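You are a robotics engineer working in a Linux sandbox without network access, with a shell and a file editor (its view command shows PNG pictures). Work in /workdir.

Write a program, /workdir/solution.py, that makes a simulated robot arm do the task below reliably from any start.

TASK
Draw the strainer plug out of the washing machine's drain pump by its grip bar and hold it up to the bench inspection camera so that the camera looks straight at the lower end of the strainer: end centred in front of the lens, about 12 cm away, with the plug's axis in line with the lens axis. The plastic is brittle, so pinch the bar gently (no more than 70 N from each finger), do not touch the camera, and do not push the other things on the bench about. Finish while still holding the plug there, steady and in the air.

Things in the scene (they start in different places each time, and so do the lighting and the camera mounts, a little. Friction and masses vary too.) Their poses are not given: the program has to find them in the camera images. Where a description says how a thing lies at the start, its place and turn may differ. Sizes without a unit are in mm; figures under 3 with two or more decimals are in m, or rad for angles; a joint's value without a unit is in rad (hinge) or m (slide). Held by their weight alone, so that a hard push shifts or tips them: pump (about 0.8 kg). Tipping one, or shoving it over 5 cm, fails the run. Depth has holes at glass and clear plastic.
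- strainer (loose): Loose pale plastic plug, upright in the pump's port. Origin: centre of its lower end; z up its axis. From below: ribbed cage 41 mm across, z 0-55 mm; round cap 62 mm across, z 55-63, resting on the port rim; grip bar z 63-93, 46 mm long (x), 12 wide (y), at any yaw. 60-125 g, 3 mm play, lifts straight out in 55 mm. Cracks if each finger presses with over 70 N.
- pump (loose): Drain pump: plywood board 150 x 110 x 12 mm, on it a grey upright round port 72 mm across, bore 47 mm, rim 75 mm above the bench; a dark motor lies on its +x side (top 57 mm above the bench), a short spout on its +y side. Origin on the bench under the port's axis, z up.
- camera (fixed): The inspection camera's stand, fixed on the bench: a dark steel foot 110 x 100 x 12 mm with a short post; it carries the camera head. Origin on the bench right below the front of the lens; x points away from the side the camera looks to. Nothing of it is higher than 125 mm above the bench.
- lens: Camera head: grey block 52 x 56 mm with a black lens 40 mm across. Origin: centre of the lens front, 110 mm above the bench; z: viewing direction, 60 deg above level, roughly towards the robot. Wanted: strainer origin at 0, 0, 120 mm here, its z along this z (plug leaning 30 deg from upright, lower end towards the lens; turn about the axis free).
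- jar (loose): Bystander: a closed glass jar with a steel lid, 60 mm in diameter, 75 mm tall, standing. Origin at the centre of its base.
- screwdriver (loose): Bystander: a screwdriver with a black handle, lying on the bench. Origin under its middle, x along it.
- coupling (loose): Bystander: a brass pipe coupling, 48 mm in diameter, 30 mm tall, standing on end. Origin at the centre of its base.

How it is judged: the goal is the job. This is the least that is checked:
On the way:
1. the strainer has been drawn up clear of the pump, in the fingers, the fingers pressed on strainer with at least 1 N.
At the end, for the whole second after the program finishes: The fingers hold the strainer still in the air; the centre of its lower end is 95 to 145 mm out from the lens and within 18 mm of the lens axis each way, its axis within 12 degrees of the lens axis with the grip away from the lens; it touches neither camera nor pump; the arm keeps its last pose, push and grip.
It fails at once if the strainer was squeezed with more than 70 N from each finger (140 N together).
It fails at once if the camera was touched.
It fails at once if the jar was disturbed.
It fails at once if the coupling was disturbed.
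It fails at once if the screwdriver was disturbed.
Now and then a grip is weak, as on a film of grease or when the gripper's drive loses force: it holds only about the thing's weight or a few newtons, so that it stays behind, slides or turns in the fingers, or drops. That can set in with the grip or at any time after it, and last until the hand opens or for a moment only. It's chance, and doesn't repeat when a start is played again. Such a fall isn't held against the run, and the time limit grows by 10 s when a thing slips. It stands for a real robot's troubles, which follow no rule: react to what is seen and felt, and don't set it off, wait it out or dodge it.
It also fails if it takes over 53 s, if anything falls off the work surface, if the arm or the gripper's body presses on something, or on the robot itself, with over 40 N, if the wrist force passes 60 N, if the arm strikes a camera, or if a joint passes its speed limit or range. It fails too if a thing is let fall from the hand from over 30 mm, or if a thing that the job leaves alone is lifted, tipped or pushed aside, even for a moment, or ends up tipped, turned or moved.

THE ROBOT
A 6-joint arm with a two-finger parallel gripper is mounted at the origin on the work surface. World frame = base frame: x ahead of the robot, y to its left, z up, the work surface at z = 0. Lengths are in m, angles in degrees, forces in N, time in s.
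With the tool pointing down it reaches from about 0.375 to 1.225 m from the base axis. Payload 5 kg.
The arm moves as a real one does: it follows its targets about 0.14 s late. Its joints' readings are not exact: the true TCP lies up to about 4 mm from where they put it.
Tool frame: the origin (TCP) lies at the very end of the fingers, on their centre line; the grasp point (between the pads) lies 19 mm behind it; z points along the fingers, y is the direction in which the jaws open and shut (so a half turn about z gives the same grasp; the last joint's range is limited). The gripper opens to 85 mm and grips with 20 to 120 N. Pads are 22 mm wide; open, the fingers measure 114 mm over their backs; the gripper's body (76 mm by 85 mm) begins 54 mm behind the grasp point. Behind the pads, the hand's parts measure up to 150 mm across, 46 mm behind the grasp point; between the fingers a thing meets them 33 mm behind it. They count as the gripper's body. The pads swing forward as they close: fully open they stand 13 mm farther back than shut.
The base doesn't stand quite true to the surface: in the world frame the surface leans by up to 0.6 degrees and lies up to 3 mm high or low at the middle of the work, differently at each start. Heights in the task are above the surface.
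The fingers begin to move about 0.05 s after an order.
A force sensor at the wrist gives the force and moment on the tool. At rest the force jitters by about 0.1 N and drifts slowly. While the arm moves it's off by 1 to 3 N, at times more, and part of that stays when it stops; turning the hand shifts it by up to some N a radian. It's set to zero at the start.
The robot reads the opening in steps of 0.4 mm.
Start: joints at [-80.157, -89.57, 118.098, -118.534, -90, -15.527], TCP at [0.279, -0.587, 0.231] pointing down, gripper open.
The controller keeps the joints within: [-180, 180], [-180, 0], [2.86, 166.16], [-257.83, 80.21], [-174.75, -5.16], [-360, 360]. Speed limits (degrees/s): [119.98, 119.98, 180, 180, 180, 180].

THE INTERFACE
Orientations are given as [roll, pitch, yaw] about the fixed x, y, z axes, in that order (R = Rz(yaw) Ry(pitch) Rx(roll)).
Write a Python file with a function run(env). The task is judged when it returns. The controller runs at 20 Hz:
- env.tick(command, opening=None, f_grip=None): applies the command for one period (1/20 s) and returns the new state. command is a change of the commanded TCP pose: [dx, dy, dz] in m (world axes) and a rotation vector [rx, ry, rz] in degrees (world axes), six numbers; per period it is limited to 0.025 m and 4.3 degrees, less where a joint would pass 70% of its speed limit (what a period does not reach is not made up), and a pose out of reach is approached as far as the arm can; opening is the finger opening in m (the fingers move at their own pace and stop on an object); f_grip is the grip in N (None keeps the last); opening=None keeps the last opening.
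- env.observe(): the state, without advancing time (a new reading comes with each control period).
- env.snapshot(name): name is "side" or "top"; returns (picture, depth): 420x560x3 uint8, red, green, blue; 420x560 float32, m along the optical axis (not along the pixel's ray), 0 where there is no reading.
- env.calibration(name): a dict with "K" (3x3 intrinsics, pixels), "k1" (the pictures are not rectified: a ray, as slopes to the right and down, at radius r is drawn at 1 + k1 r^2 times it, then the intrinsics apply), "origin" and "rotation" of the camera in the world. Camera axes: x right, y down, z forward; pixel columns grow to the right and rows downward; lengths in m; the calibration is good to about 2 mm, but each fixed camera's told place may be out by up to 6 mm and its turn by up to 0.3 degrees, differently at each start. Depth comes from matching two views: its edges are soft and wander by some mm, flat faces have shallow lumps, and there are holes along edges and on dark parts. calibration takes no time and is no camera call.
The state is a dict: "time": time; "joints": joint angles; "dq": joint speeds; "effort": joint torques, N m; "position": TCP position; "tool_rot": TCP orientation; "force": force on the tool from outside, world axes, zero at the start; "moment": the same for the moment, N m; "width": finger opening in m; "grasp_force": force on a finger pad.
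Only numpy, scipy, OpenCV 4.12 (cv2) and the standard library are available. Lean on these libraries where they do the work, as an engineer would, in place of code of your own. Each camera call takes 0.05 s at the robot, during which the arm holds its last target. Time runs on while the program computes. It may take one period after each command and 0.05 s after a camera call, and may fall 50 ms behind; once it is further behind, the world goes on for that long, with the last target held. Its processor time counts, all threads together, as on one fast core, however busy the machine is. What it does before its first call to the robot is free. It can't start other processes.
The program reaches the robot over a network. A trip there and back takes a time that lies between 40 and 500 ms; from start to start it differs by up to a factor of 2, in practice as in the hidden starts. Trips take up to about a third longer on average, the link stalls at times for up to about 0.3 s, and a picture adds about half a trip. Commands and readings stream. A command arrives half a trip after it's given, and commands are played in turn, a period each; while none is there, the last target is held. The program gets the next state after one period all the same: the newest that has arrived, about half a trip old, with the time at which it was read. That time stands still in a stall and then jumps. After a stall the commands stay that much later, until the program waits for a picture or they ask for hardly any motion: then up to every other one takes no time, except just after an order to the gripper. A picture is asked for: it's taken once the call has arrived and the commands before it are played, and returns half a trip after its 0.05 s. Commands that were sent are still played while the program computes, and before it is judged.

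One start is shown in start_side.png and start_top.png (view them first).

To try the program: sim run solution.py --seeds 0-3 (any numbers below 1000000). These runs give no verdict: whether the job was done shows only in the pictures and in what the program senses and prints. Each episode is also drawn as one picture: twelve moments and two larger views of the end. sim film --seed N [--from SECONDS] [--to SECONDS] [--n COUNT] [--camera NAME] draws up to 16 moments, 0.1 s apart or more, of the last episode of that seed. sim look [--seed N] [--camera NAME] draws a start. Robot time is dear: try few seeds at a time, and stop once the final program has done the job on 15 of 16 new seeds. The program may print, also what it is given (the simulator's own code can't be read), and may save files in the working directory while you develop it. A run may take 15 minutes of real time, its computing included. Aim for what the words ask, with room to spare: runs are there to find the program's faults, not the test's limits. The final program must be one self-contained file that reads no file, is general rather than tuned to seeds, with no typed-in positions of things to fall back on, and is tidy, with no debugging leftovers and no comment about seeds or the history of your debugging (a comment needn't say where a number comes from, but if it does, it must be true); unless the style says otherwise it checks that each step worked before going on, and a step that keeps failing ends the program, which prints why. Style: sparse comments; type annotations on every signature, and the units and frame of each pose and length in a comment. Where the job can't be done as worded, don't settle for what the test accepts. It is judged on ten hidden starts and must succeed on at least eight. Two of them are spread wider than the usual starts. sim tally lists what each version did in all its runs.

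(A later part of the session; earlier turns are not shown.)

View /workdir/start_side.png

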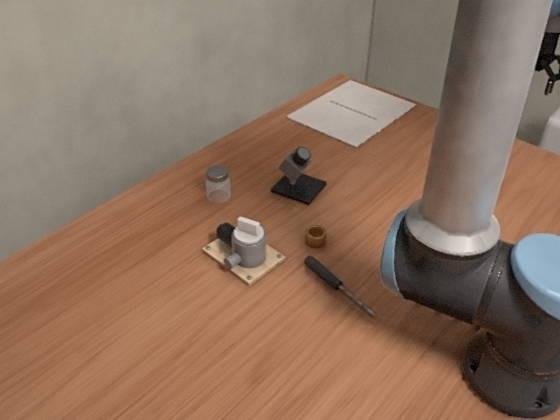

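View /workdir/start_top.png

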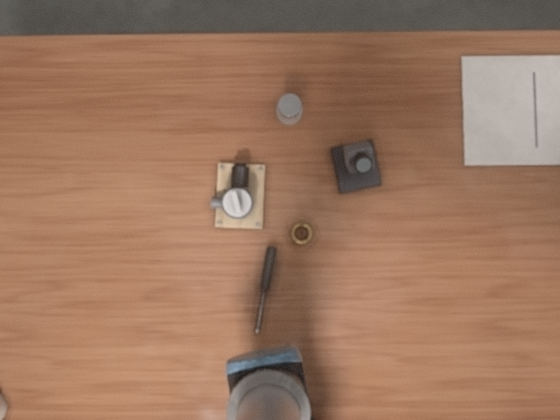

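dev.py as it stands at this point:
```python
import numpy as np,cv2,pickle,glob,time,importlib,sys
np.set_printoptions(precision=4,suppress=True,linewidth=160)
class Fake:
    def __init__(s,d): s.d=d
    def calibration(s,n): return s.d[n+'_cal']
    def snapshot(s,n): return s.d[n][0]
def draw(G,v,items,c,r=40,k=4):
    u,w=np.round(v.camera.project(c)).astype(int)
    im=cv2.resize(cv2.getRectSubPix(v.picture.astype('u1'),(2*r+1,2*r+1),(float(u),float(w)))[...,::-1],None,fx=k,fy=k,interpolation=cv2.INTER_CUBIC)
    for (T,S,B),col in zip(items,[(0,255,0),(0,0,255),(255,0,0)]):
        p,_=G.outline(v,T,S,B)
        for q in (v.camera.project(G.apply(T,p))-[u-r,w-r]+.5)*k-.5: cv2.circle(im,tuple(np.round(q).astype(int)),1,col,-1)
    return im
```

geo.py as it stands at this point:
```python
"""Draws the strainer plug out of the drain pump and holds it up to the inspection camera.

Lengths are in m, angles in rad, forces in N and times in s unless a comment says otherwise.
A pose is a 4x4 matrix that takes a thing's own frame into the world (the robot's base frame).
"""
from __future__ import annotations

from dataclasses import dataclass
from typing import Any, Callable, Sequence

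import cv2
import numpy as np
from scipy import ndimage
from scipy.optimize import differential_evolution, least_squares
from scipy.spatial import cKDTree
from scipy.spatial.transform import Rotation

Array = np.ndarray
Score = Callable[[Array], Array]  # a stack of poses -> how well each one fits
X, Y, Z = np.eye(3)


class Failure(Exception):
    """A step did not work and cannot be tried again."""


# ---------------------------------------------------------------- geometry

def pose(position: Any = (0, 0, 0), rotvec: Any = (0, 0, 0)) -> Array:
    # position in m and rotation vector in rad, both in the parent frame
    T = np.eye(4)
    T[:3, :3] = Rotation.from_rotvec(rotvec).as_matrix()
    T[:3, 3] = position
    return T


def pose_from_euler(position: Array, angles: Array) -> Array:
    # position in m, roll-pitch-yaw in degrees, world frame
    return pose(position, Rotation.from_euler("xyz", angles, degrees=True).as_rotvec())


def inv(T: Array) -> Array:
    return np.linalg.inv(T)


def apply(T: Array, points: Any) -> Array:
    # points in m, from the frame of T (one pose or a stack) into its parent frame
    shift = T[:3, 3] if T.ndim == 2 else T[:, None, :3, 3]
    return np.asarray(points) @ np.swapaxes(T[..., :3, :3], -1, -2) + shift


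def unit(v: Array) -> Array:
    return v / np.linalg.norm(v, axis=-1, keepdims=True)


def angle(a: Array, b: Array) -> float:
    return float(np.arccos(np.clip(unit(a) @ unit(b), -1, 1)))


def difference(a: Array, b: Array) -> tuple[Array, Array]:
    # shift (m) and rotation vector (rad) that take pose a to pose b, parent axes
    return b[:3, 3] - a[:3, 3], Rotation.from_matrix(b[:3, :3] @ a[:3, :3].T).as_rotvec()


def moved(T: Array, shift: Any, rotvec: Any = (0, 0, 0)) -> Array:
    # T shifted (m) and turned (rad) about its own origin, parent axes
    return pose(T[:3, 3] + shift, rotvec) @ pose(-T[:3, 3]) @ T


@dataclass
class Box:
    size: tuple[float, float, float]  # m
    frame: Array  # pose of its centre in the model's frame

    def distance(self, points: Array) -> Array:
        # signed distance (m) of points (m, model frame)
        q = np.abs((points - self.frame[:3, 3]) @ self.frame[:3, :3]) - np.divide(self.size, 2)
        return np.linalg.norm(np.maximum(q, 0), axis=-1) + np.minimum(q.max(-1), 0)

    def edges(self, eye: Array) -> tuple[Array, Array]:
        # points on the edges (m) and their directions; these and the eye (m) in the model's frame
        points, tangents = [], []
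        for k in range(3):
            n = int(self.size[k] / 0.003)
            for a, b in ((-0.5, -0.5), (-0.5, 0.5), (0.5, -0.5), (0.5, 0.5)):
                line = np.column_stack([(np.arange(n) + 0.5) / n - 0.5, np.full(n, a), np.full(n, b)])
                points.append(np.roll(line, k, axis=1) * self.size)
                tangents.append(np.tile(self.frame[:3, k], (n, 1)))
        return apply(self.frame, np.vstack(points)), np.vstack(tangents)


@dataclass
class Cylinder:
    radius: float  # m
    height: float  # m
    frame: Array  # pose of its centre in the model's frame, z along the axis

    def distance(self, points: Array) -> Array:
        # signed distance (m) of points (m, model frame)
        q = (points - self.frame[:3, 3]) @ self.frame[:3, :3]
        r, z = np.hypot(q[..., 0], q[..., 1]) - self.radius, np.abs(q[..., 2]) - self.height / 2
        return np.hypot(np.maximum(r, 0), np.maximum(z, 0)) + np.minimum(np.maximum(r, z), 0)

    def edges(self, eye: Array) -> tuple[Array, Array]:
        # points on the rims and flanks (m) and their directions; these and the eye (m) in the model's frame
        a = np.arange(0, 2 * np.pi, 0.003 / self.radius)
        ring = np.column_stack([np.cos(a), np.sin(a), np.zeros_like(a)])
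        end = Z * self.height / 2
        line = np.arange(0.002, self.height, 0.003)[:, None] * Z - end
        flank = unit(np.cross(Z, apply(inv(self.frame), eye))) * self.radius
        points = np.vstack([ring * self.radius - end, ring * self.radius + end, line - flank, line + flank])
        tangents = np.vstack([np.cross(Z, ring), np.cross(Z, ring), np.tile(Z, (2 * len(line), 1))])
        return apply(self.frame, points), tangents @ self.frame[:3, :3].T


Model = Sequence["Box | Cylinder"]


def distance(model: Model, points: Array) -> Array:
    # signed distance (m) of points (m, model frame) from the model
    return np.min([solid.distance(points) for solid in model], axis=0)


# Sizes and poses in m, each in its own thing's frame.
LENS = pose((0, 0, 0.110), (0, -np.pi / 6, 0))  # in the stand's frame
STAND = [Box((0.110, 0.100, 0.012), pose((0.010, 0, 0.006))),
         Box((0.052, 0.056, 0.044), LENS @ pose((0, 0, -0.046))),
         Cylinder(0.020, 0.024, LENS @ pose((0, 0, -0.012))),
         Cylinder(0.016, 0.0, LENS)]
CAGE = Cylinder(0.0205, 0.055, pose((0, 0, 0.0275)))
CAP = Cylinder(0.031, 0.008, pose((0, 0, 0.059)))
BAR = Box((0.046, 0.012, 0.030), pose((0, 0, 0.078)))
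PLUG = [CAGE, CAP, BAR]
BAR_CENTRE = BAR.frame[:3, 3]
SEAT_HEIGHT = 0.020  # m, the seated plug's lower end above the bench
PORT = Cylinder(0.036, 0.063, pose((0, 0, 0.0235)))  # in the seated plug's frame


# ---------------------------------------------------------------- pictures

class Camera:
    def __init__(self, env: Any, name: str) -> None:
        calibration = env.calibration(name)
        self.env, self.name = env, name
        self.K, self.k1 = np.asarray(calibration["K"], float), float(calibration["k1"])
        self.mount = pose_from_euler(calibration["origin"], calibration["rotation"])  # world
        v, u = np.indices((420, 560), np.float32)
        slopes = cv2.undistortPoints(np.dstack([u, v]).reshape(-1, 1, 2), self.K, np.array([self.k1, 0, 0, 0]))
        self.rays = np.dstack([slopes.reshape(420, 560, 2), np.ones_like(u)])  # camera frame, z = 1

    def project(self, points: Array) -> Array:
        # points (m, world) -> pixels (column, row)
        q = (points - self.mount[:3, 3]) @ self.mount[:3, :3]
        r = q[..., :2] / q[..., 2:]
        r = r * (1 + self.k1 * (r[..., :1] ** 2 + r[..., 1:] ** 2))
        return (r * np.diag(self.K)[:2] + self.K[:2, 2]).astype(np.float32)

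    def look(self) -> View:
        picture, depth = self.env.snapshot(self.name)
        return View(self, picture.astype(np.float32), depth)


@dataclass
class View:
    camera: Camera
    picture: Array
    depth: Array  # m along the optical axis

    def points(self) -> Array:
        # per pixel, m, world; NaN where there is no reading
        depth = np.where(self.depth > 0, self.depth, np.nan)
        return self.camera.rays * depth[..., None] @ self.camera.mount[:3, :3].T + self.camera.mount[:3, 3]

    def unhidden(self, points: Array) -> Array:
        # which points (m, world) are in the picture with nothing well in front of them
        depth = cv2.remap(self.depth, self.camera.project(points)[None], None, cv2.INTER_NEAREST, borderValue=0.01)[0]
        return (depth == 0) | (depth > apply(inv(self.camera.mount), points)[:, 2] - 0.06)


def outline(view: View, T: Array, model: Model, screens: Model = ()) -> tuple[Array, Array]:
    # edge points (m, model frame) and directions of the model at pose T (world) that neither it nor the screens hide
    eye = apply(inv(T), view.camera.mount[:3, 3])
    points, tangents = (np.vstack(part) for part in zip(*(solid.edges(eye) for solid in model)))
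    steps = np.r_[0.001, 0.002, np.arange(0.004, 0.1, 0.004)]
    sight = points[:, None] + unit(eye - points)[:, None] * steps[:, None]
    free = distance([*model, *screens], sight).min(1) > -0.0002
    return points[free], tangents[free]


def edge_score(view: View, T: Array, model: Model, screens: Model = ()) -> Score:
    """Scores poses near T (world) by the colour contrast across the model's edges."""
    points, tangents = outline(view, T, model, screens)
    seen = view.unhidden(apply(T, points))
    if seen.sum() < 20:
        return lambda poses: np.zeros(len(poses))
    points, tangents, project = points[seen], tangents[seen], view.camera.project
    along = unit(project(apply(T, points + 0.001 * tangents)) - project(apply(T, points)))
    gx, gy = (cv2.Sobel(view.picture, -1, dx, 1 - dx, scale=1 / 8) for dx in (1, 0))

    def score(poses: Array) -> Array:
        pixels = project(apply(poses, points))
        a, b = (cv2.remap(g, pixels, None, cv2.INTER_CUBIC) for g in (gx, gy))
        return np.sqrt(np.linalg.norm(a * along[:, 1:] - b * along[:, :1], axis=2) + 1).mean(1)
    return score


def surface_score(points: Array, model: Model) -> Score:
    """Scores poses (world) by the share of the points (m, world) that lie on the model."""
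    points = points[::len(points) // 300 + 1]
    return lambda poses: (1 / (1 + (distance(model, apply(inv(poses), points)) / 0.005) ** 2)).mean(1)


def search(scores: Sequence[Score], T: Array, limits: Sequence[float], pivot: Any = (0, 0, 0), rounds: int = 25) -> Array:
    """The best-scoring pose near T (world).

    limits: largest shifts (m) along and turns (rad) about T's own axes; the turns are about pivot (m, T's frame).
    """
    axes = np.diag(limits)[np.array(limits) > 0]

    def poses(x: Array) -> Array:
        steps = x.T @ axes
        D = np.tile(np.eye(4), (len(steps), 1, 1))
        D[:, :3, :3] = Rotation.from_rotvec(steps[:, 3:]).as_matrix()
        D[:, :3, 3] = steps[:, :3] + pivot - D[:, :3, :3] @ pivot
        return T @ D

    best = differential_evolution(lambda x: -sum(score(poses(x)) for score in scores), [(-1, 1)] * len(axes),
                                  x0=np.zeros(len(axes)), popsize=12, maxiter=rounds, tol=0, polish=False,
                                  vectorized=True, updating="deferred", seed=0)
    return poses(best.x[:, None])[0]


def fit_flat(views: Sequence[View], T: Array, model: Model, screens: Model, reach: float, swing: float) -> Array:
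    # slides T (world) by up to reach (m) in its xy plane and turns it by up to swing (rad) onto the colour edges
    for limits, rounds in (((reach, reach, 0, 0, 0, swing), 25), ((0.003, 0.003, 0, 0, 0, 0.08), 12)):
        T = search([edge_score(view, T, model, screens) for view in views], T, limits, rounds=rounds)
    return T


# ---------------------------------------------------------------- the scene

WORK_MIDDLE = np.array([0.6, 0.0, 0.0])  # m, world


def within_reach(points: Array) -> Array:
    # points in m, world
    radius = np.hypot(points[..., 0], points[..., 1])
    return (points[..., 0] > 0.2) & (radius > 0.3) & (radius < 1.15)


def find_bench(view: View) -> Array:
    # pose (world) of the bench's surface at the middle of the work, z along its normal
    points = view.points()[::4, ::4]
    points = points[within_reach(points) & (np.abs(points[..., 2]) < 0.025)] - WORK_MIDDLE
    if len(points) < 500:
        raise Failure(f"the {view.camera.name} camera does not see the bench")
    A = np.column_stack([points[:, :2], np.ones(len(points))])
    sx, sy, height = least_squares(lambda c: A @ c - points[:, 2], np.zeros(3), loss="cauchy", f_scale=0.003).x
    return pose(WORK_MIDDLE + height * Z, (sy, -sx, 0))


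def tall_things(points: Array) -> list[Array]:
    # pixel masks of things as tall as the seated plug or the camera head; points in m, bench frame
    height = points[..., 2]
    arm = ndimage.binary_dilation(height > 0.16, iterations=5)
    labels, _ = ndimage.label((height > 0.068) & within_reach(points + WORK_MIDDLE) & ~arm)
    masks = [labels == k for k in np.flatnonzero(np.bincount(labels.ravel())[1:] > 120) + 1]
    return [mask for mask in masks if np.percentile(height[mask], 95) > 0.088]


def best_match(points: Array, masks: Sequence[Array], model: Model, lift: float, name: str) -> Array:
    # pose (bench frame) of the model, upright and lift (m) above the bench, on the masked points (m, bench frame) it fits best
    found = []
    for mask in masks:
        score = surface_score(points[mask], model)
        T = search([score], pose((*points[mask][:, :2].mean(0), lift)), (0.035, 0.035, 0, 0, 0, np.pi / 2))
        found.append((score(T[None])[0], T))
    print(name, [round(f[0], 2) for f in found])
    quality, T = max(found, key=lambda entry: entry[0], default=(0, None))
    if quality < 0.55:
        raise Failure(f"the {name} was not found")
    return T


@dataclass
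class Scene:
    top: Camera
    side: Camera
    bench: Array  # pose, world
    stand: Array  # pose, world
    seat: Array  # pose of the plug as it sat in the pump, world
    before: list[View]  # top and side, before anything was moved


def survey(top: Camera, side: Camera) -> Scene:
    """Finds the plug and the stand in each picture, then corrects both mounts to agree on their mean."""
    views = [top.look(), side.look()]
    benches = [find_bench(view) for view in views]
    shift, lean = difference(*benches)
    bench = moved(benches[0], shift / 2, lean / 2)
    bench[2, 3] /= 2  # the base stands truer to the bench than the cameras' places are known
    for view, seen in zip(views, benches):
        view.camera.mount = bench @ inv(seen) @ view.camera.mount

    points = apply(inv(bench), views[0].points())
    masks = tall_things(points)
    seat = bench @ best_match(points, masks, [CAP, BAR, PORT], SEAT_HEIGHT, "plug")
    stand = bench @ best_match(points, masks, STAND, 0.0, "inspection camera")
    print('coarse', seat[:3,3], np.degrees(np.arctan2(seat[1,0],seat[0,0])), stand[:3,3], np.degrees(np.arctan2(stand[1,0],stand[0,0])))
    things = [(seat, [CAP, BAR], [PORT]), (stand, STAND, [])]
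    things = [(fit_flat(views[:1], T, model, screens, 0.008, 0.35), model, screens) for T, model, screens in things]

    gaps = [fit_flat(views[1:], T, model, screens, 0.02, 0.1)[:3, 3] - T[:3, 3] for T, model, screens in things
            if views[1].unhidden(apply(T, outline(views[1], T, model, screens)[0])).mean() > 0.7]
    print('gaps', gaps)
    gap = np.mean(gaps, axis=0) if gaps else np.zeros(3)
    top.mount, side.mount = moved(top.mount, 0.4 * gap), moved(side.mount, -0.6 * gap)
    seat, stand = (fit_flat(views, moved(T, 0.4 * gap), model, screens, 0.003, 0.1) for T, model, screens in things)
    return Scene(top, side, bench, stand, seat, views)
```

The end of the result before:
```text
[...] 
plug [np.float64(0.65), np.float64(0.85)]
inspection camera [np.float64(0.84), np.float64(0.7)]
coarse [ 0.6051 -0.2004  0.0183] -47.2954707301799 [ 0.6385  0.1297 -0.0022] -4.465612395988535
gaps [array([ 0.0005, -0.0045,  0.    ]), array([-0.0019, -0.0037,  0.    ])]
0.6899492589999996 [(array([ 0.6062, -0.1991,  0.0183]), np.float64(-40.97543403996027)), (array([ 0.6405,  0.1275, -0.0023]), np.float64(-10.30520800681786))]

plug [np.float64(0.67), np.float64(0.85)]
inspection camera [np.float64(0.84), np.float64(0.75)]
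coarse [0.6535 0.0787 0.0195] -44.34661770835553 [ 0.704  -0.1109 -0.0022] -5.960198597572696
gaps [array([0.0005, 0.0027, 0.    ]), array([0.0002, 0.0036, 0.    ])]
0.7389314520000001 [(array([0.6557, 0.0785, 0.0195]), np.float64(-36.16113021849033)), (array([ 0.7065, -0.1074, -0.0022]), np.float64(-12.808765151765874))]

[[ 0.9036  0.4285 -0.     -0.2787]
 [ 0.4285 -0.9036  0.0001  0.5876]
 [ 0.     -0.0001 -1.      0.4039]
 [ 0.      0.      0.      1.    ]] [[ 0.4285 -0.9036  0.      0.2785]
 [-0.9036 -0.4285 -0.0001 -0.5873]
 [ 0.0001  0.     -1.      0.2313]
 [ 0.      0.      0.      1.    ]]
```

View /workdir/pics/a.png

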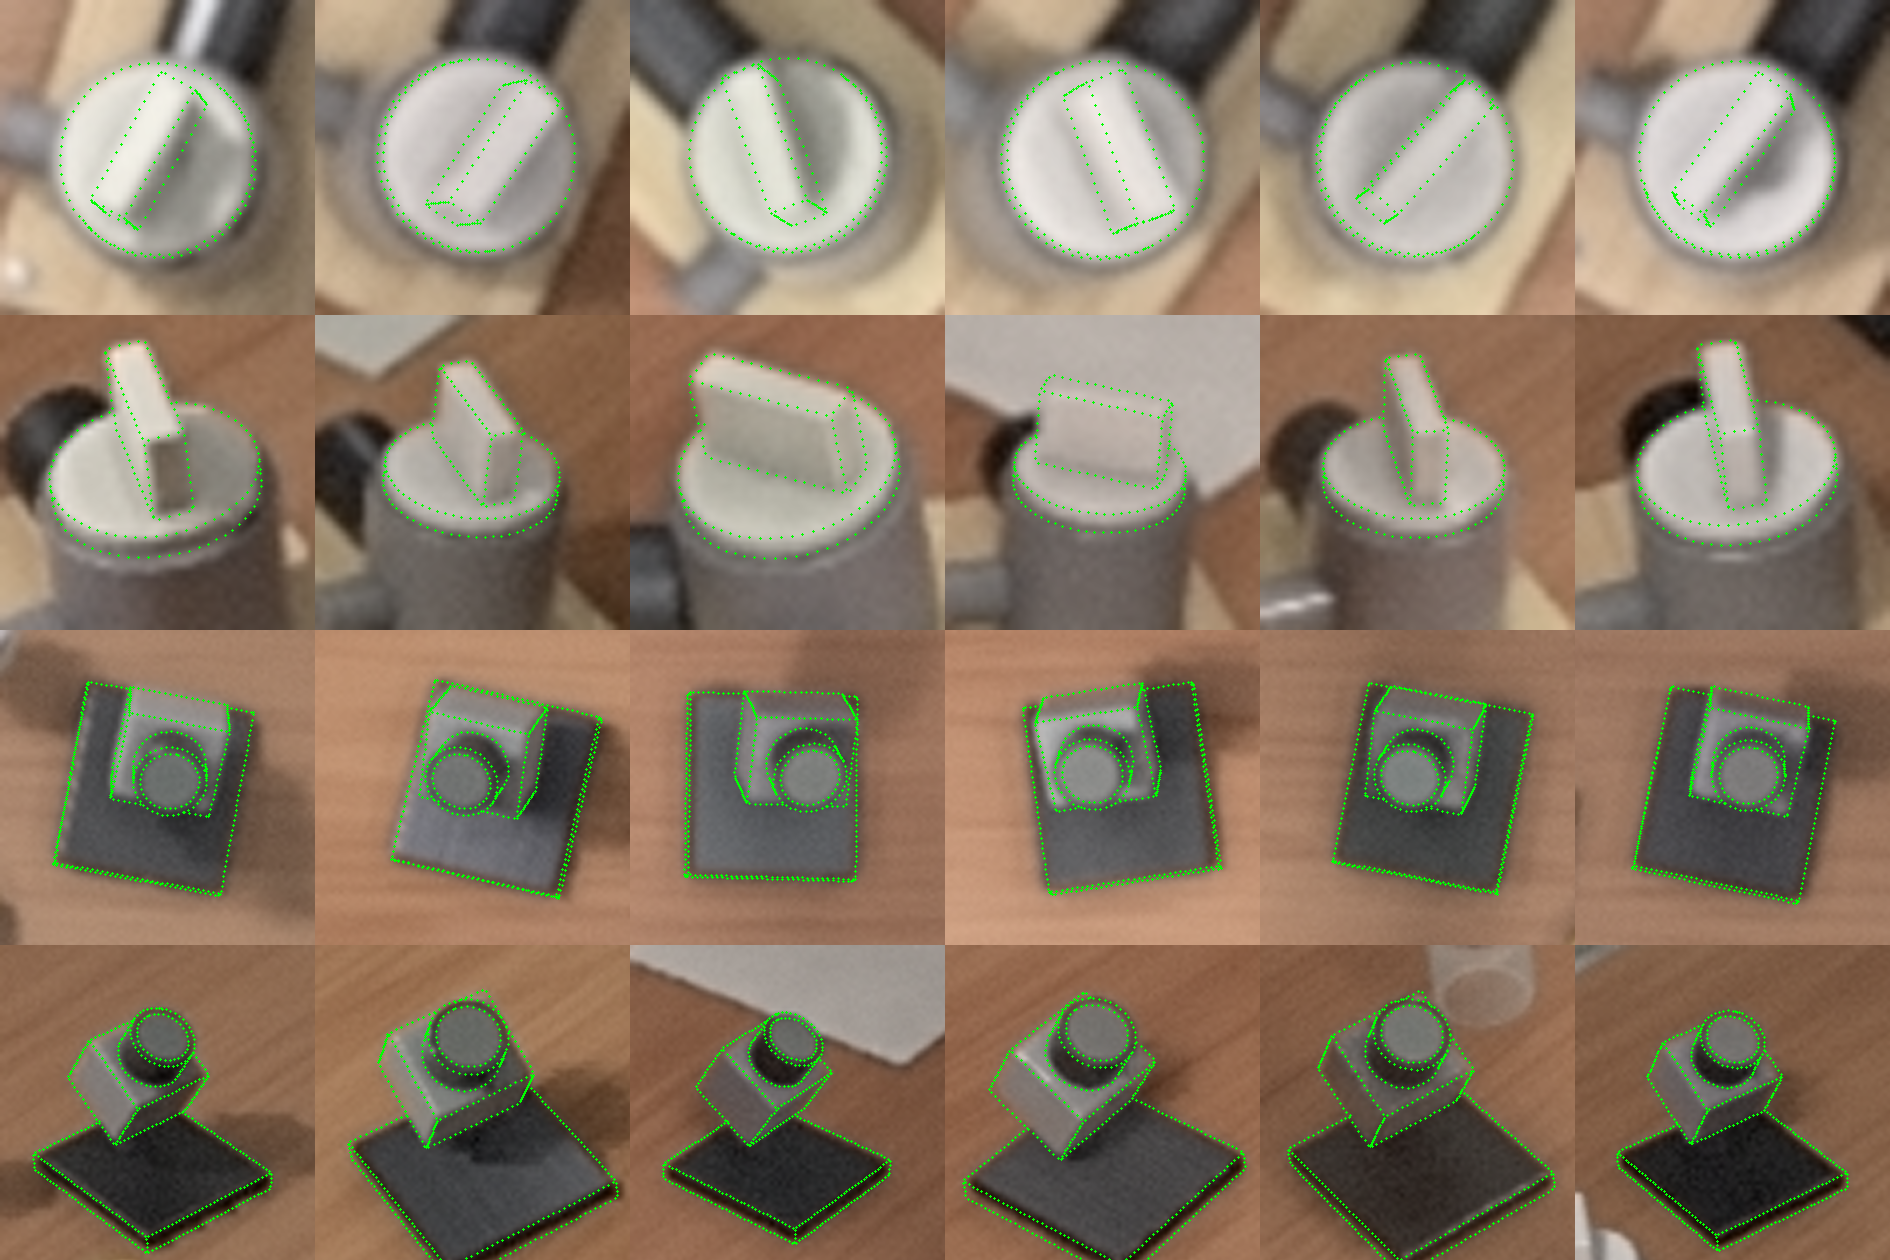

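```bash
cd /workdir; python3 - <<'E'
s=open('geo.py').read()
s=s.replace("    print(name, [round(f[0], 2) for f in found])\n","")
s=''.join(l for l in s.splitlines(True) if not l.strip().startswith('print('))
s=s.replace("""    masks = tall_things(points)
    seat = bench @ best_match(points, masks, [CAP""","""    masks = sorted(tall_things(points), key=lambda mask: -views[0].picture[mask].mean())  # palest first
    seat = bench @ best_match(points, masks[:1], [CAP""").replace("best_match(points, masks, STAND","best_match(points, masks[1:], STAND")
open('geo.py','w').write(s)
E
cat > arm.py <<'E'


# ---------------------------------------------------------------- the arm

PERIOD = 0.05
# Denavit-Hartenberg rows: d (m), a (m), alpha (rad)
LINKS = [(0.1807, 0, np.pi / 2), (0, -0.6127, 0), (0, -0.57155, 0),
         (0.17415, 0, np.pi / 2), (0.11985, 0, -np.pi / 2), (0.11655, 0, 0)]
TOOL = pose((0, 0, 0.1726), (0, 0, -np.pi / 2))  # TCP in the flange's frame, m
JOINT_RANGE = np.radians([[-180, 180], [-180, 0], [2.86, 166.16], [-257.83, 80.21], [-174.75, -5.16], [-360, 360]])


class Arm:
    def __init__(self, env: Any) -> None:
        self.env = env
        self.state = env.observe()
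        self.target = self.pose()  # commanded TCP pose, world

    def pose(self) -> Array:
        # measured TCP pose, world
        return pose_from_euler(self.state["position"], self.state["tool_rot"])

    def step(self, T: Array, opening: float | None = None, grip: float | None = None) -> None:
        shift, turn = difference(self.target, T)
        self.state = self.env.tick(np.r_[shift, np.degrees(turn)], opening, grip)
        self.target = T

    def wait(self, seconds: float) -> None:
        for _ in range(round(seconds / PERIOD)):
            self.step(self.target)

    def move(self, T, speed=0.25, spin=0.9):
        start = self.target
        shift, turn = difference(start, T)
        n = int(max(np.linalg.norm(shift) / speed * np.pi / 2, np.linalg.norm(turn) / spin * np.pi / 2, 0.4) / PERIOD) + 1
        for s in (1 - np.cos(np.pi * np.arange(1, n + 1) / n)) / 2:
            self.step(moved(start, s * shift, s * turn))

    def settle(self):
        for _ in range(40):
            self.step(self.target)
            shift, turn = difference(self.pose(), self.target)
            if np.linalg.norm(shift) < 0.0005 and np.abs(self.state["dq"]).max() < 0.4:
                return
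        print('unsettled', shift, turn)
E
cat > flow0.py <<'E'

def run(env):
    top, side = Camera(env, "top"), Camera(env, "side")
    sc = survey(top, side)
    arm = Arm(env)
    env.note('scene', dict(bench=sc.bench, stand=sc.stand, seat=sc.seat, top=top.mount, side=side.mount))
    hands = [pose((0, 0, 0.071), (0, 0, a)) @ pose(rotvec=(np.pi, 0, 0)) for a in (0, np.pi)]
    hand = min(hands, key=lambda h: np.linalg.norm(difference(arm.target, sc.seat @ h)[1]))
    G = sc.seat @ hand
    arm.step(arm.target, 0.045, 40)
    arm.move(moved(G, 0.13 * Z), 0.35)
    arm.move(moved(G, 0.035 * Z)); arm.settle()
    env.note('hover'); side.look()
    arm.move(G, 0.05); arm.settle()
    env.note('close')
    for w in np.arange(0.045, 0.0, -0.001):
        arm.step(arm.target, w, 40)
    arm.step(arm.target, 0.0, 40)
    arm.wait(1.0); side.look()
    env.note('lift')
    arm.move(moved(G, 0.07 * Z), 0.06)
    arm.move(moved(G, 0.16 * Z), 0.15); arm.settle()
    env.note('lifted'); side.look(); top.look()
    goals = [sc.stand @ LENS @ pose((0, 0, 0.12), (0, 0, a)) @ hand for a in (np.pi / 2, -np.pi / 2)]
    goal = min(goals, key=lambda h: np.linalg.norm(difference(arm.target, h)[1]))
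    arm.move(goal, 0.2, 0.7); arm.settle()
    env.note('shown'); side.look(); top.look()
    env.note('hand', hand)
E
cat > rec.py <<'E'

import pickle as _p, time as _t
class Rec:
    def __init__(s, env): s.e=env; s.log=[]; s.cal={n:env.calibration(n) for n in('top','side')}; s.last=None
    def calibration(s,n): return s.cal[n]
    def observe(s): s.last=s.e.observe(); return s.last
    def tick(s,c,opening=None,f_grip=None):
        s.last=s.e.tick(c,opening,f_grip); s.log.append(('tick',s.last,np.array(c),opening)); return s.last
    def snapshot(s,n):
        r=s.e.snapshot(n); s.log.append(('snap',n,r,s.last)); return r
    def note(s,k,v=None): s.log.append(('note',k,v))
_run=run
def run(env):
    r=Rec(env)
    try: _run(r)
    finally:
        k='%d'%(abs(r.cal['top']['origin'][0])*1e6)
        print('log',k)
        _p.dump((r.cal,r.log),open('data/r_%s_%s.pkl'%(TAG,k),'wb'))
E
(cat geo.py arm.py flow0.py rec.py; echo "TAG='a'") > try.py; sim run try.py --seeds 0-3
```

```text
seed 0: ran (21.17 s, 0.72 s of it while the program computed)
  peaks (forces smoothed over 0.04 s; joint_speed as a share of its limit): {'wrist_N': 2.52, 'joint_speed': 0.21}
  printed:
    log 481134
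seed 1: ran (22.37 s, 0.72 s of it while the program computed)
  peaks (forces smoothed over 0.04 s; joint_speed as a share of its limit): {'wrist_N': 2.85, 'joint_speed': 0.35}
  printed:
    log 472888
seed 2: ran (20.72 s, 0.77 s of it while the program computed)
  peaks (forces smoothed over 0.04 s; joint_speed as a share of its limit): {'wrist_N': 3.25, 'joint_speed': 0.28}
  printed:
    log 471582
seed 3: ran (20.59 s, 0.72 s of it while the program computed)
  peaks (forces smoothed over 0.04 s; joint_speed as a share of its limit): {'wrist_N': 2.9, 'joint_speed': 0.33}
  printed:
    log 475422
seed 0 drawn, picture: /workdir/pics/film_10_0.png
seed 1 drawn, picture: /workdir/pics/film_10_1.png
seed 2 drawn, picture: /workdir/pics/film_10_2.png
seed 3 drawn, picture: /workdir/pics/film_10_3.png
4 run
```

View /workdir/pics/film_10_0.png

```bash
cd /workdir; cat > t5.py <<'E'
from dev import *
import geo as G
rows=[]
for f in sorted(glob.glob('data/r_a_*')):
    cal,log=pickle.load(open(f,'rb'));print(f)
    N={l[1]:l[2] for l in log if l[0]=='note'};e=Fake({n+'_cal':cal[n] for n in cal});C={n:G.Camera(e,n) for n in cal}
    for n in C:C[n].mount=N['scene'][n]
    on=0;row=[];i=0
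    for l in log:
        if l[0]=='note':
            print(l[1]);on=l[1] in('close','lift');i=0
        if l[0]=='tick' and on:
            s=l[1];i+=1
            if i%4==0:print('%.2f'%s['time'],l[3] and round(l[3],3),s['position'],s['force'].round(1),'%.4f %.1f'%(s['width'],s['grasp_force']))
        if l[0]=='snap' and l[3] is not None:
            v=G.View(C[l[1]],l[2][0].astype('f4'),l[2][1]);T=G.pose_from_euler(l[3]['position'],l[3]['tool_rot'])@G.inv(N['hand'])
            row.append(draw(G,v,[(T,G.PLUG,[])],G.apply(T,[0,0,.07]),r=40,k=4))
    rows.append(np.hstack(row))
cv2.imwrite('pics/a.png',np.vstack(rows))
E
python3 t5.py
```

View /workdir/pics/a.png

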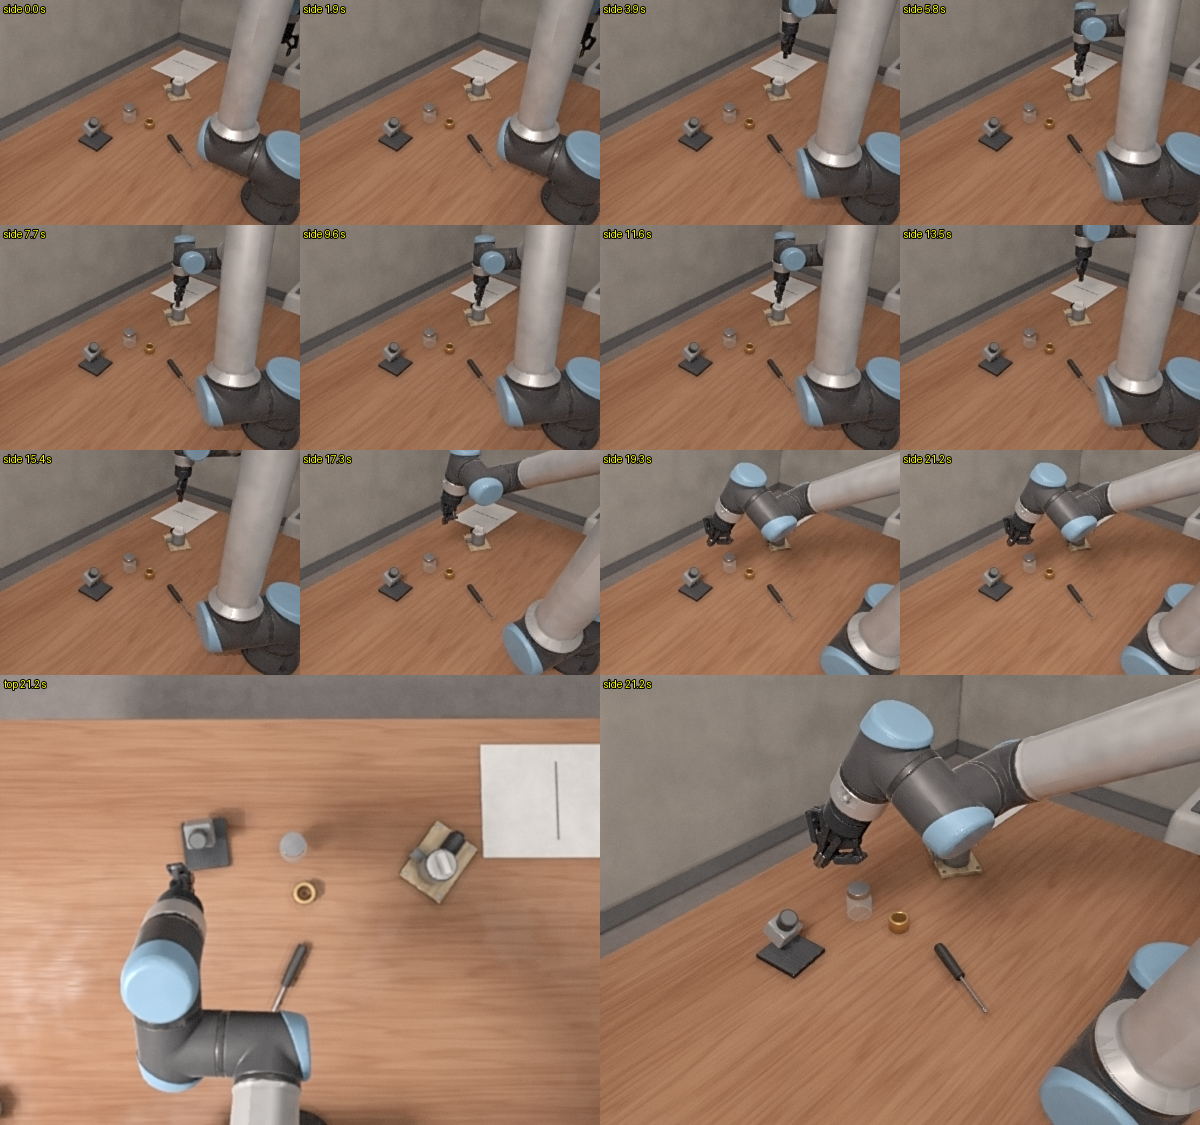

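```text
data/r_a_471582.pkl
scene
hover
close
6.42 0.042 [ 0.5288 -0.2957  0.0896] [ 0.2 -0.1  0.1] 0.0452 0.0
6.63 0.038 [ 0.5288 -0.2957  0.0896] [0.2 0.1 0. ] 0.0428 0.0
6.79 0.034 [ 0.5288 -0.2957  0.0896] [0.2 0.1 0. ] 0.0398 0.0
7.03 0.03 [ 0.5288 -0.2957  0.0896] [0.2 0.1 0. ] 0.0351 0.0
7.23 0.026 [ 0.5288 -0.2957  0.0896] [ 0.2 -0.1  0.1] 0.0309 0.0
7.43 0.022 [ 0.5288 -0.2957  0.0896] [0.2 0.  0.1] 0.0270 0.0
7.63 0.018 [ 0.5288 -0.2957  0.0896] [0.2 0.  0. ] 0.0232 0.0
7.81 0.014 [ 0.5288 -0.2957  0.0896] [0.2 0.  0. ] 0.0193 0.0
8.03 0.01 [ 0.5288 -0.2958  0.0896] [ 0.1 -0.3  0.3] 0.0151 0.2
8.23 0.006 [ 0.5288 -0.2958  0.0897] [-0.1  0.3  1. ] 0.0116 22.4
8.43 0.002 [ 0.5289 -0.2958  0.0897] [0.2 0.3 2. ] 0.0112 39.3
8.58 None [ 0.5289 -0.2958  0.0897] [0.3 0.3 1.9] 0.0112 39.3
8.81 None [ 0.5289 -0.2958  0.0897] [0.4 0.1 2. ] 0.0112 39.3
9.02 None [ 0.5289 -0.2958  0.0897] [0.3 0.2 1.9] 0.0112 39.3
9.23 None [ 0.5289 -0.2958  0.0897] [0.3 0.2 2. ] 0.0112 39.3
9.43 None [ 0.5289 -0.2958  0.0897] [0.3 0.2 1.9] 0.0112 39.3
lift
10.05 None [ 0.5289 -0.2958  0.0897] [0.3 0.2 2. ] 0.0112 39.3
10.26 None [ 0.5287 -0.2956  0.0902] [ 0.1 -0.2 -1.3] 0.0112 38.9
10.47 None [ 0.5287 -0.2957  0.094 ] [-0.1 -0.  -1.4] 0.0112 38.9
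10.66 None [ 0.5287 -0.2956  0.1   ] [ 0.5  0.3 -1.7] 0.0112 38.9
10.84 None [ 0.5287 -0.2957  0.1087] [-0.2 -0.5 -1.4] 0.0112 38.9
11.07 None [ 0.5287 -0.2957  0.1213] [-0.3 -0.1 -0.9] 0.0112 38.9
11.26 None [ 0.5287 -0.2957  0.1325] [ 0.2  0.1 -1.2] 0.0112 38.9
11.47 None [ 0.5287 -0.2957  0.1437] [ 0.2 -0.1 -1.1] 0.0112 38.9
11.67 None [ 0.5287 -0.2957  0.1523] [ 0.2  0.  -1.4] 0.0112 39.0
11.86 None [ 0.5287 -0.2957  0.1575] [ 0.3 -0.1 -1. ] 0.0112 39.0
12.05 None [ 0.5287 -0.2956  0.1599] [ 0.3 -0.1 -1.5] 0.0112 39.0
12.26 None [ 0.5286 -0.2956  0.1713] [ 0.4 -0.4 -2. ] 0.0112 39.0
12.44 None [ 0.5287 -0.2957  0.1933] [ 0.6 -0.  -1.2] 0.0112 39.0
12.67 None [ 0.5288 -0.2958  0.2248] [ 0.2 -0.2 -0.5] 0.0112 39.0
12.87 None [ 0.5289 -0.2958  0.2442] [-0.1  0.6 -0.1] 0.0112 39.0
13.07 None [ 0.5288 -0.2957  0.2492] [ 0.2  0.1 -1.4] 0.0112 39.0
lifted
shown
hand
data/r_a_472888.pkl
scene
hover
close
8.44 0.042 [0.6546 0.2655 0.0879] [0.2 1.3 0.3] 0.0452 0.0
8.62 0.038 [0.6546 0.2656 0.0879] [0.4 1.1 0.3] 0.0425 0.0
8.80 0.034 [0.6546 0.2656 0.0879] [0.2 1.2 0.1] 0.0390 0.0
9.04 0.03 [0.6546 0.2656 0.0879] [0.2 1.2 0.2] 0.0344 0.0
9.22 0.026 [0.6546 0.2656 0.0879] [0.4 1.2 0.2] 0.0305 0.0
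9.43 0.022 [0.6546 0.2656 0.0879] [0.4 1.3 0.3] 0.0262 0.0
9.63 0.018 [0.6546 0.2656 0.0879] [0.4 1.3 0.2] 0.0224 0.0
9.82 0.014 [0.6546 0.2656 0.0879] [0.2 1.2 0.3] 0.0185 0.0
10.04 0.01 [0.6547 0.2655 0.0879] [0.3 1.1 0.3] 0.0143 0.0
10.25 0.006 [0.6548 0.2656 0.088 ] [0.5 1.4 3.1] 0.0112 39.5
10.44 0.002 [0.6548 0.2656 0.088 ] [0.5 1.3 1.8] 0.0112 39.2
10.64 None [0.6548 0.2656 0.088 ] [0.4 1.2 1.7] 0.0112 39.2
10.84 None [0.6548 0.2656 0.088 ] [0.4 1.2 1.7] 0.0112 39.2
11.05 None [0.6548 0.2656 0.088 ] [0.4 1.3 1.7] 0.0112 39.2
11.24 None [0.6548 0.2656 0.088 ] [0.3 1.3 1.6] 0.0112 39.2
11.44 None [0.6548 0.2656 0.088 ] [0.4 1.2 1.7] 0.0112 39.2
lift
12.03 None [0.6548 0.2656 0.088 ] [0.5 1.2 1.7] 0.0112 39.2
12.26 None [0.6545 0.2655 0.0888] [ 0.3  1.4 -1. ] 0.0112 38.9
12.46 None [0.6546 0.2655 0.0928] [ 0.2  1.2 -0.8] 0.0112 38.9
12.66 None [0.6545 0.2655 0.0997] [ 0.1  1.2 -0.8] 0.0112 38.9
12.86 None [0.6546 0.2655 0.1096] [ 0.3  1.2 -1.3] 0.0112 38.9
13.06 None [0.6546 0.2655 0.121 ] [ 0.1  1.3 -1.1] 0.0112 38.9
13.26 None [0.6546 0.2655 0.1327] [ 0.7  1.6 -1.2] 0.0112 38.9
13.43 None [0.6546 0.2655 0.1416] [ 0.4  0.9 -1.2] 0.0112 38.9
13.66 None [0.6546 0.2656 0.1514] [ 0.6  1.1 -1. ] 0.0112 38.9
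13.87 None [0.6546 0.2655 0.1564] [ 0.5  1.4 -1.3] 0.0112 38.9
14.05 None [0.6545 0.2655 0.1589] [ 0.4  1.  -1.5] 0.0112 38.9
14.26 None [0.6544 0.2655 0.1728] [-0.   0.7 -0.9] 0.0112 38.9
14.45 None [0.6546 0.2655 0.1974] [-0.4  1.9 -1.6] 0.0112 38.9
14.66 None [0.6548 0.2656 0.2261] [ 0.6  1.  -0.7] 0.0112 38.9
14.82 None [0.6548 0.2656 0.242 ] [ 0.5  1.  -0.3] 0.0112 38.9
15.02 None [0.6547 0.2656 0.2474] [ 0.2  0.7 -0.9] 0.0112 38.9
lifted
shown
hand
data/r_a_475422.pkl
scene
hover
close
8.08 0.042 [0.6582 0.1738 0.0915] [-0.1 -0.2 -0.4] 0.0452 0.0
8.28 0.038 [0.6582 0.1738 0.0915] [-0.3 -0.  -0.3] 0.0417 0.0
8.47 0.034 [0.6582 0.1738 0.0915] [-0.2 -0.1 -0.3] 0.0382 0.0
8.67 0.03 [0.6582 0.1738 0.0915] [-0.2 -0.1 -0.2] 0.0340 0.0
8.88 0.026 [0.6582 0.1738 0.0915] [-0.2 -0.2 -0.3] 0.0301 0.0
9.07 0.022 [0.6582 0.1738 0.0915] [-0.1  0.  -0.3] 0.0259 0.0
9.28 0.018 [0.6582 0.1738 0.0915] [-0.2 -0.1 -0.4] 0.0220 0.0
9.48 0.014 [0.6582 0.1738 0.0915] [-0.   1.1  0.3] 0.0178 0.3
9.68 0.01 [0.6582 0.1738 0.0915] [-0.   0.  -0.2] 0.0139 0.1
9.87 0.006 [0.6583 0.1738 0.0916] [-0.3 -0.1  1.3] 0.0112 39.4
10.05 0.002 [0.6583 0.1738 0.0916] [-0.4 -0.1  1.4] 0.0112 39.4
10.26 None [0.6583 0.1738 0.0916] [-0.3 -0.2  1.5] 0.0112 39.4
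10.46 None [0.6583 0.1738 0.0916] [-0.4 -0.2  1.5] 0.0112 39.4
10.68 None [0.6583 0.1738 0.0916] [-0.3 -0.1  1.5] 0.0112 39.4
10.86 None [0.6583 0.1738 0.0916] [-0.3 -0.1  1.4] 0.0112 39.4
11.08 None [0.6583 0.1738 0.0916] [-0.2 -0.   1.4] 0.0112 39.4
lift
11.63 None [0.6583 0.1738 0.0916] [0.1 0.1 0.4] 0.0112 39.3
11.82 None [0.658  0.1738 0.0926] [-0.2 -0.1 -1.7] 0.0112 39.0
12.04 None [0.658  0.1738 0.0973] [-0.3 -0.  -1.7] 0.0112 39.0
12.23 None [0.6581 0.1738 0.1045] [-0.3 -0.4 -1.4] 0.0112 39.0
12.44 None [0.6581 0.1738 0.115 ] [-0.1 -0.1 -1.7] 0.0112 39.0
12.63 None [0.6581 0.1738 0.1261] [ 0.1 -0.2 -1.4] 0.0112 39.0
12.84 None [0.6581 0.1738 0.1382] [-0.4  0.  -1.3] 0.0112 39.0
12.99 None [0.6581 0.1738 0.146 ] [-0.1  0.1 -1.4] 0.0112 39.0
13.24 None [0.6581 0.1738 0.156 ] [-0.5 -0.3 -1.3] 0.0112 39.0
13.43 None [0.6581 0.1738 0.1601] [-0.3 -0.1 -1.1] 0.0112 39.0
13.63 None [0.658  0.1738 0.1636] [-0.1  0.  -2.2] 0.0112 39.0
13.83 None [0.658  0.1738 0.1791] [ 0.3 -0.2 -1.7] 0.0112 39.0
14.03 None [0.6582 0.1738 0.2058] [-1.1  0.6 -1.1] 0.0112 39.0
14.23 None [0.6583 0.1738 0.2327] [-0.2 -0.4 -1.3] 0.0112 39.0
14.44 None [0.6583 0.1738 0.2488] [-0.2 -0.  -0.9] 0.0112 39.0
14.64 None [0.6582 0.1738 0.2513] [-0.6 -0.  -1.5] 0.0112 39.0
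lifted
shown
hand
data/r_a_481134.pkl
scene
hover
close
7.19 0.042 [ 0.6252 -0.3123  0.0885] [-1.5 -0.5  0.1] 0.0452 0.0
7.36 0.038 [ 0.6252 -0.3123  0.0885] [-1.5 -0.6 -0.1] 0.0440 0.0
7.58 0.034 [ 0.6252 -0.3123  0.0885] [-1.5 -0.5  0. ] 0.0401 0.0
7.79 0.03 [ 0.6252 -0.3123  0.0884] [-1.5 -0.5 -0.1] 0.0355 0.0
7.97 0.026 [ 0.6252 -0.3123  0.0885] [-1.6 -0.6 -0. ] 0.0320 0.0
8.18 0.022 [ 0.6252 -0.3123  0.0885] [-1.5 -0.6  0. ] 0.0282 0.0
8.39 0.018 [ 0.6252 -0.3123  0.0885] [-1.5 -0.6  0. ] 0.0235 0.0
8.58 0.014 [ 0.6252 -0.3123  0.0885] [-1.5 -0.4 -0. ] 0.0201 0.0
8.78 0.01 [ 0.6252 -0.3123  0.0885] [-1.5 -0.5 -0.1] 0.0162 0.0
8.94 0.006 [ 0.6252 -0.3123  0.0885] [-1.4 -0.7  0.1] 0.0127 1.3
9.18 0.002 [ 0.6253 -0.3124  0.0886] [-1.8 -0.8  1.1] 0.0112 39.1
9.38 None [ 0.6252 -0.3123  0.0885] [-1.3 -0.8  0.2] 0.0120 2.2
9.59 None [ 0.6252 -0.3123  0.0885] [-1.4 -0.9  0.2] 0.0120 2.1
9.79 None [ 0.6252 -0.3123  0.0885] [-1.4 -0.8  0.2] 0.0120 2.1
9.96 None [ 0.6252 -0.3123  0.0885] [-1.4 -0.9  0.2] 0.0120 2.1
10.18 None [ 0.6252 -0.3123  0.0885] [-1.4 -0.9  0.2] 0.0120 2.1
lift
10.85 None [ 0.6252 -0.3123  0.0885] [-1.4 -0.8  0.1] 0.0120 2.1
11.08 None [ 0.6252 -0.3123  0.089 ] [-1.5 -1.1 -0.5] 0.0120 2.0
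11.28 None [ 0.6251 -0.3123  0.0923] [-1.7 -1.  -0.5] 0.0120 1.8
11.47 None [ 0.6251 -0.3123  0.0977] [-1.4 -1.  -1.1] 0.0120 2.1
11.68 None [ 0.6252 -0.3123  0.1072] [-1.4 -1.4 -0.2] 0.0120 2.1
11.87 None [ 0.6252 -0.3123  0.1178] [-1.9 -0.8 -0.3] 0.0004 0.0
12.08 None [ 0.6252 -0.3123  0.1305] [-1.1 -0.6 -0.2] 0.0000 0.0
12.28 None [ 0.6252 -0.3123  0.1414] [-1.5 -0.5 -0.2] 0.0000 0.0
12.43 None [ 0.6252 -0.3123  0.1483] [-1.5 -0.5  0. ] 0.0000 0.0
12.68 None [ 0.6252 -0.3123  0.1559] [-1.4 -0.7 -0.1] 0.0000 0.0
12.88 None [ 0.6252 -0.3123  0.1586] [-1.4 -0.6 -0.3] 0.0000 0.0
13.03 None [ 0.6251 -0.3122  0.1647] [-1.2 -0.9 -0.5] 0.0000 0.0
13.26 None [ 0.6252 -0.3123  0.1872] [-1.6 -0.5 -0.7] 0.0000 0.0
13.47 None [ 0.6253 -0.3124  0.216 ] [-1.9 -0.5  0.5] 0.0000 0.0
13.65 None [ 0.6253 -0.3124  0.2375] [-1.8 -0.8  0. ] 0.0000 0.0
13.88 None [ 0.6253 -0.3124  0.2479] [-1.5 -0.6  0.1] 0.0000 0.0
lifted
shown
hand
```

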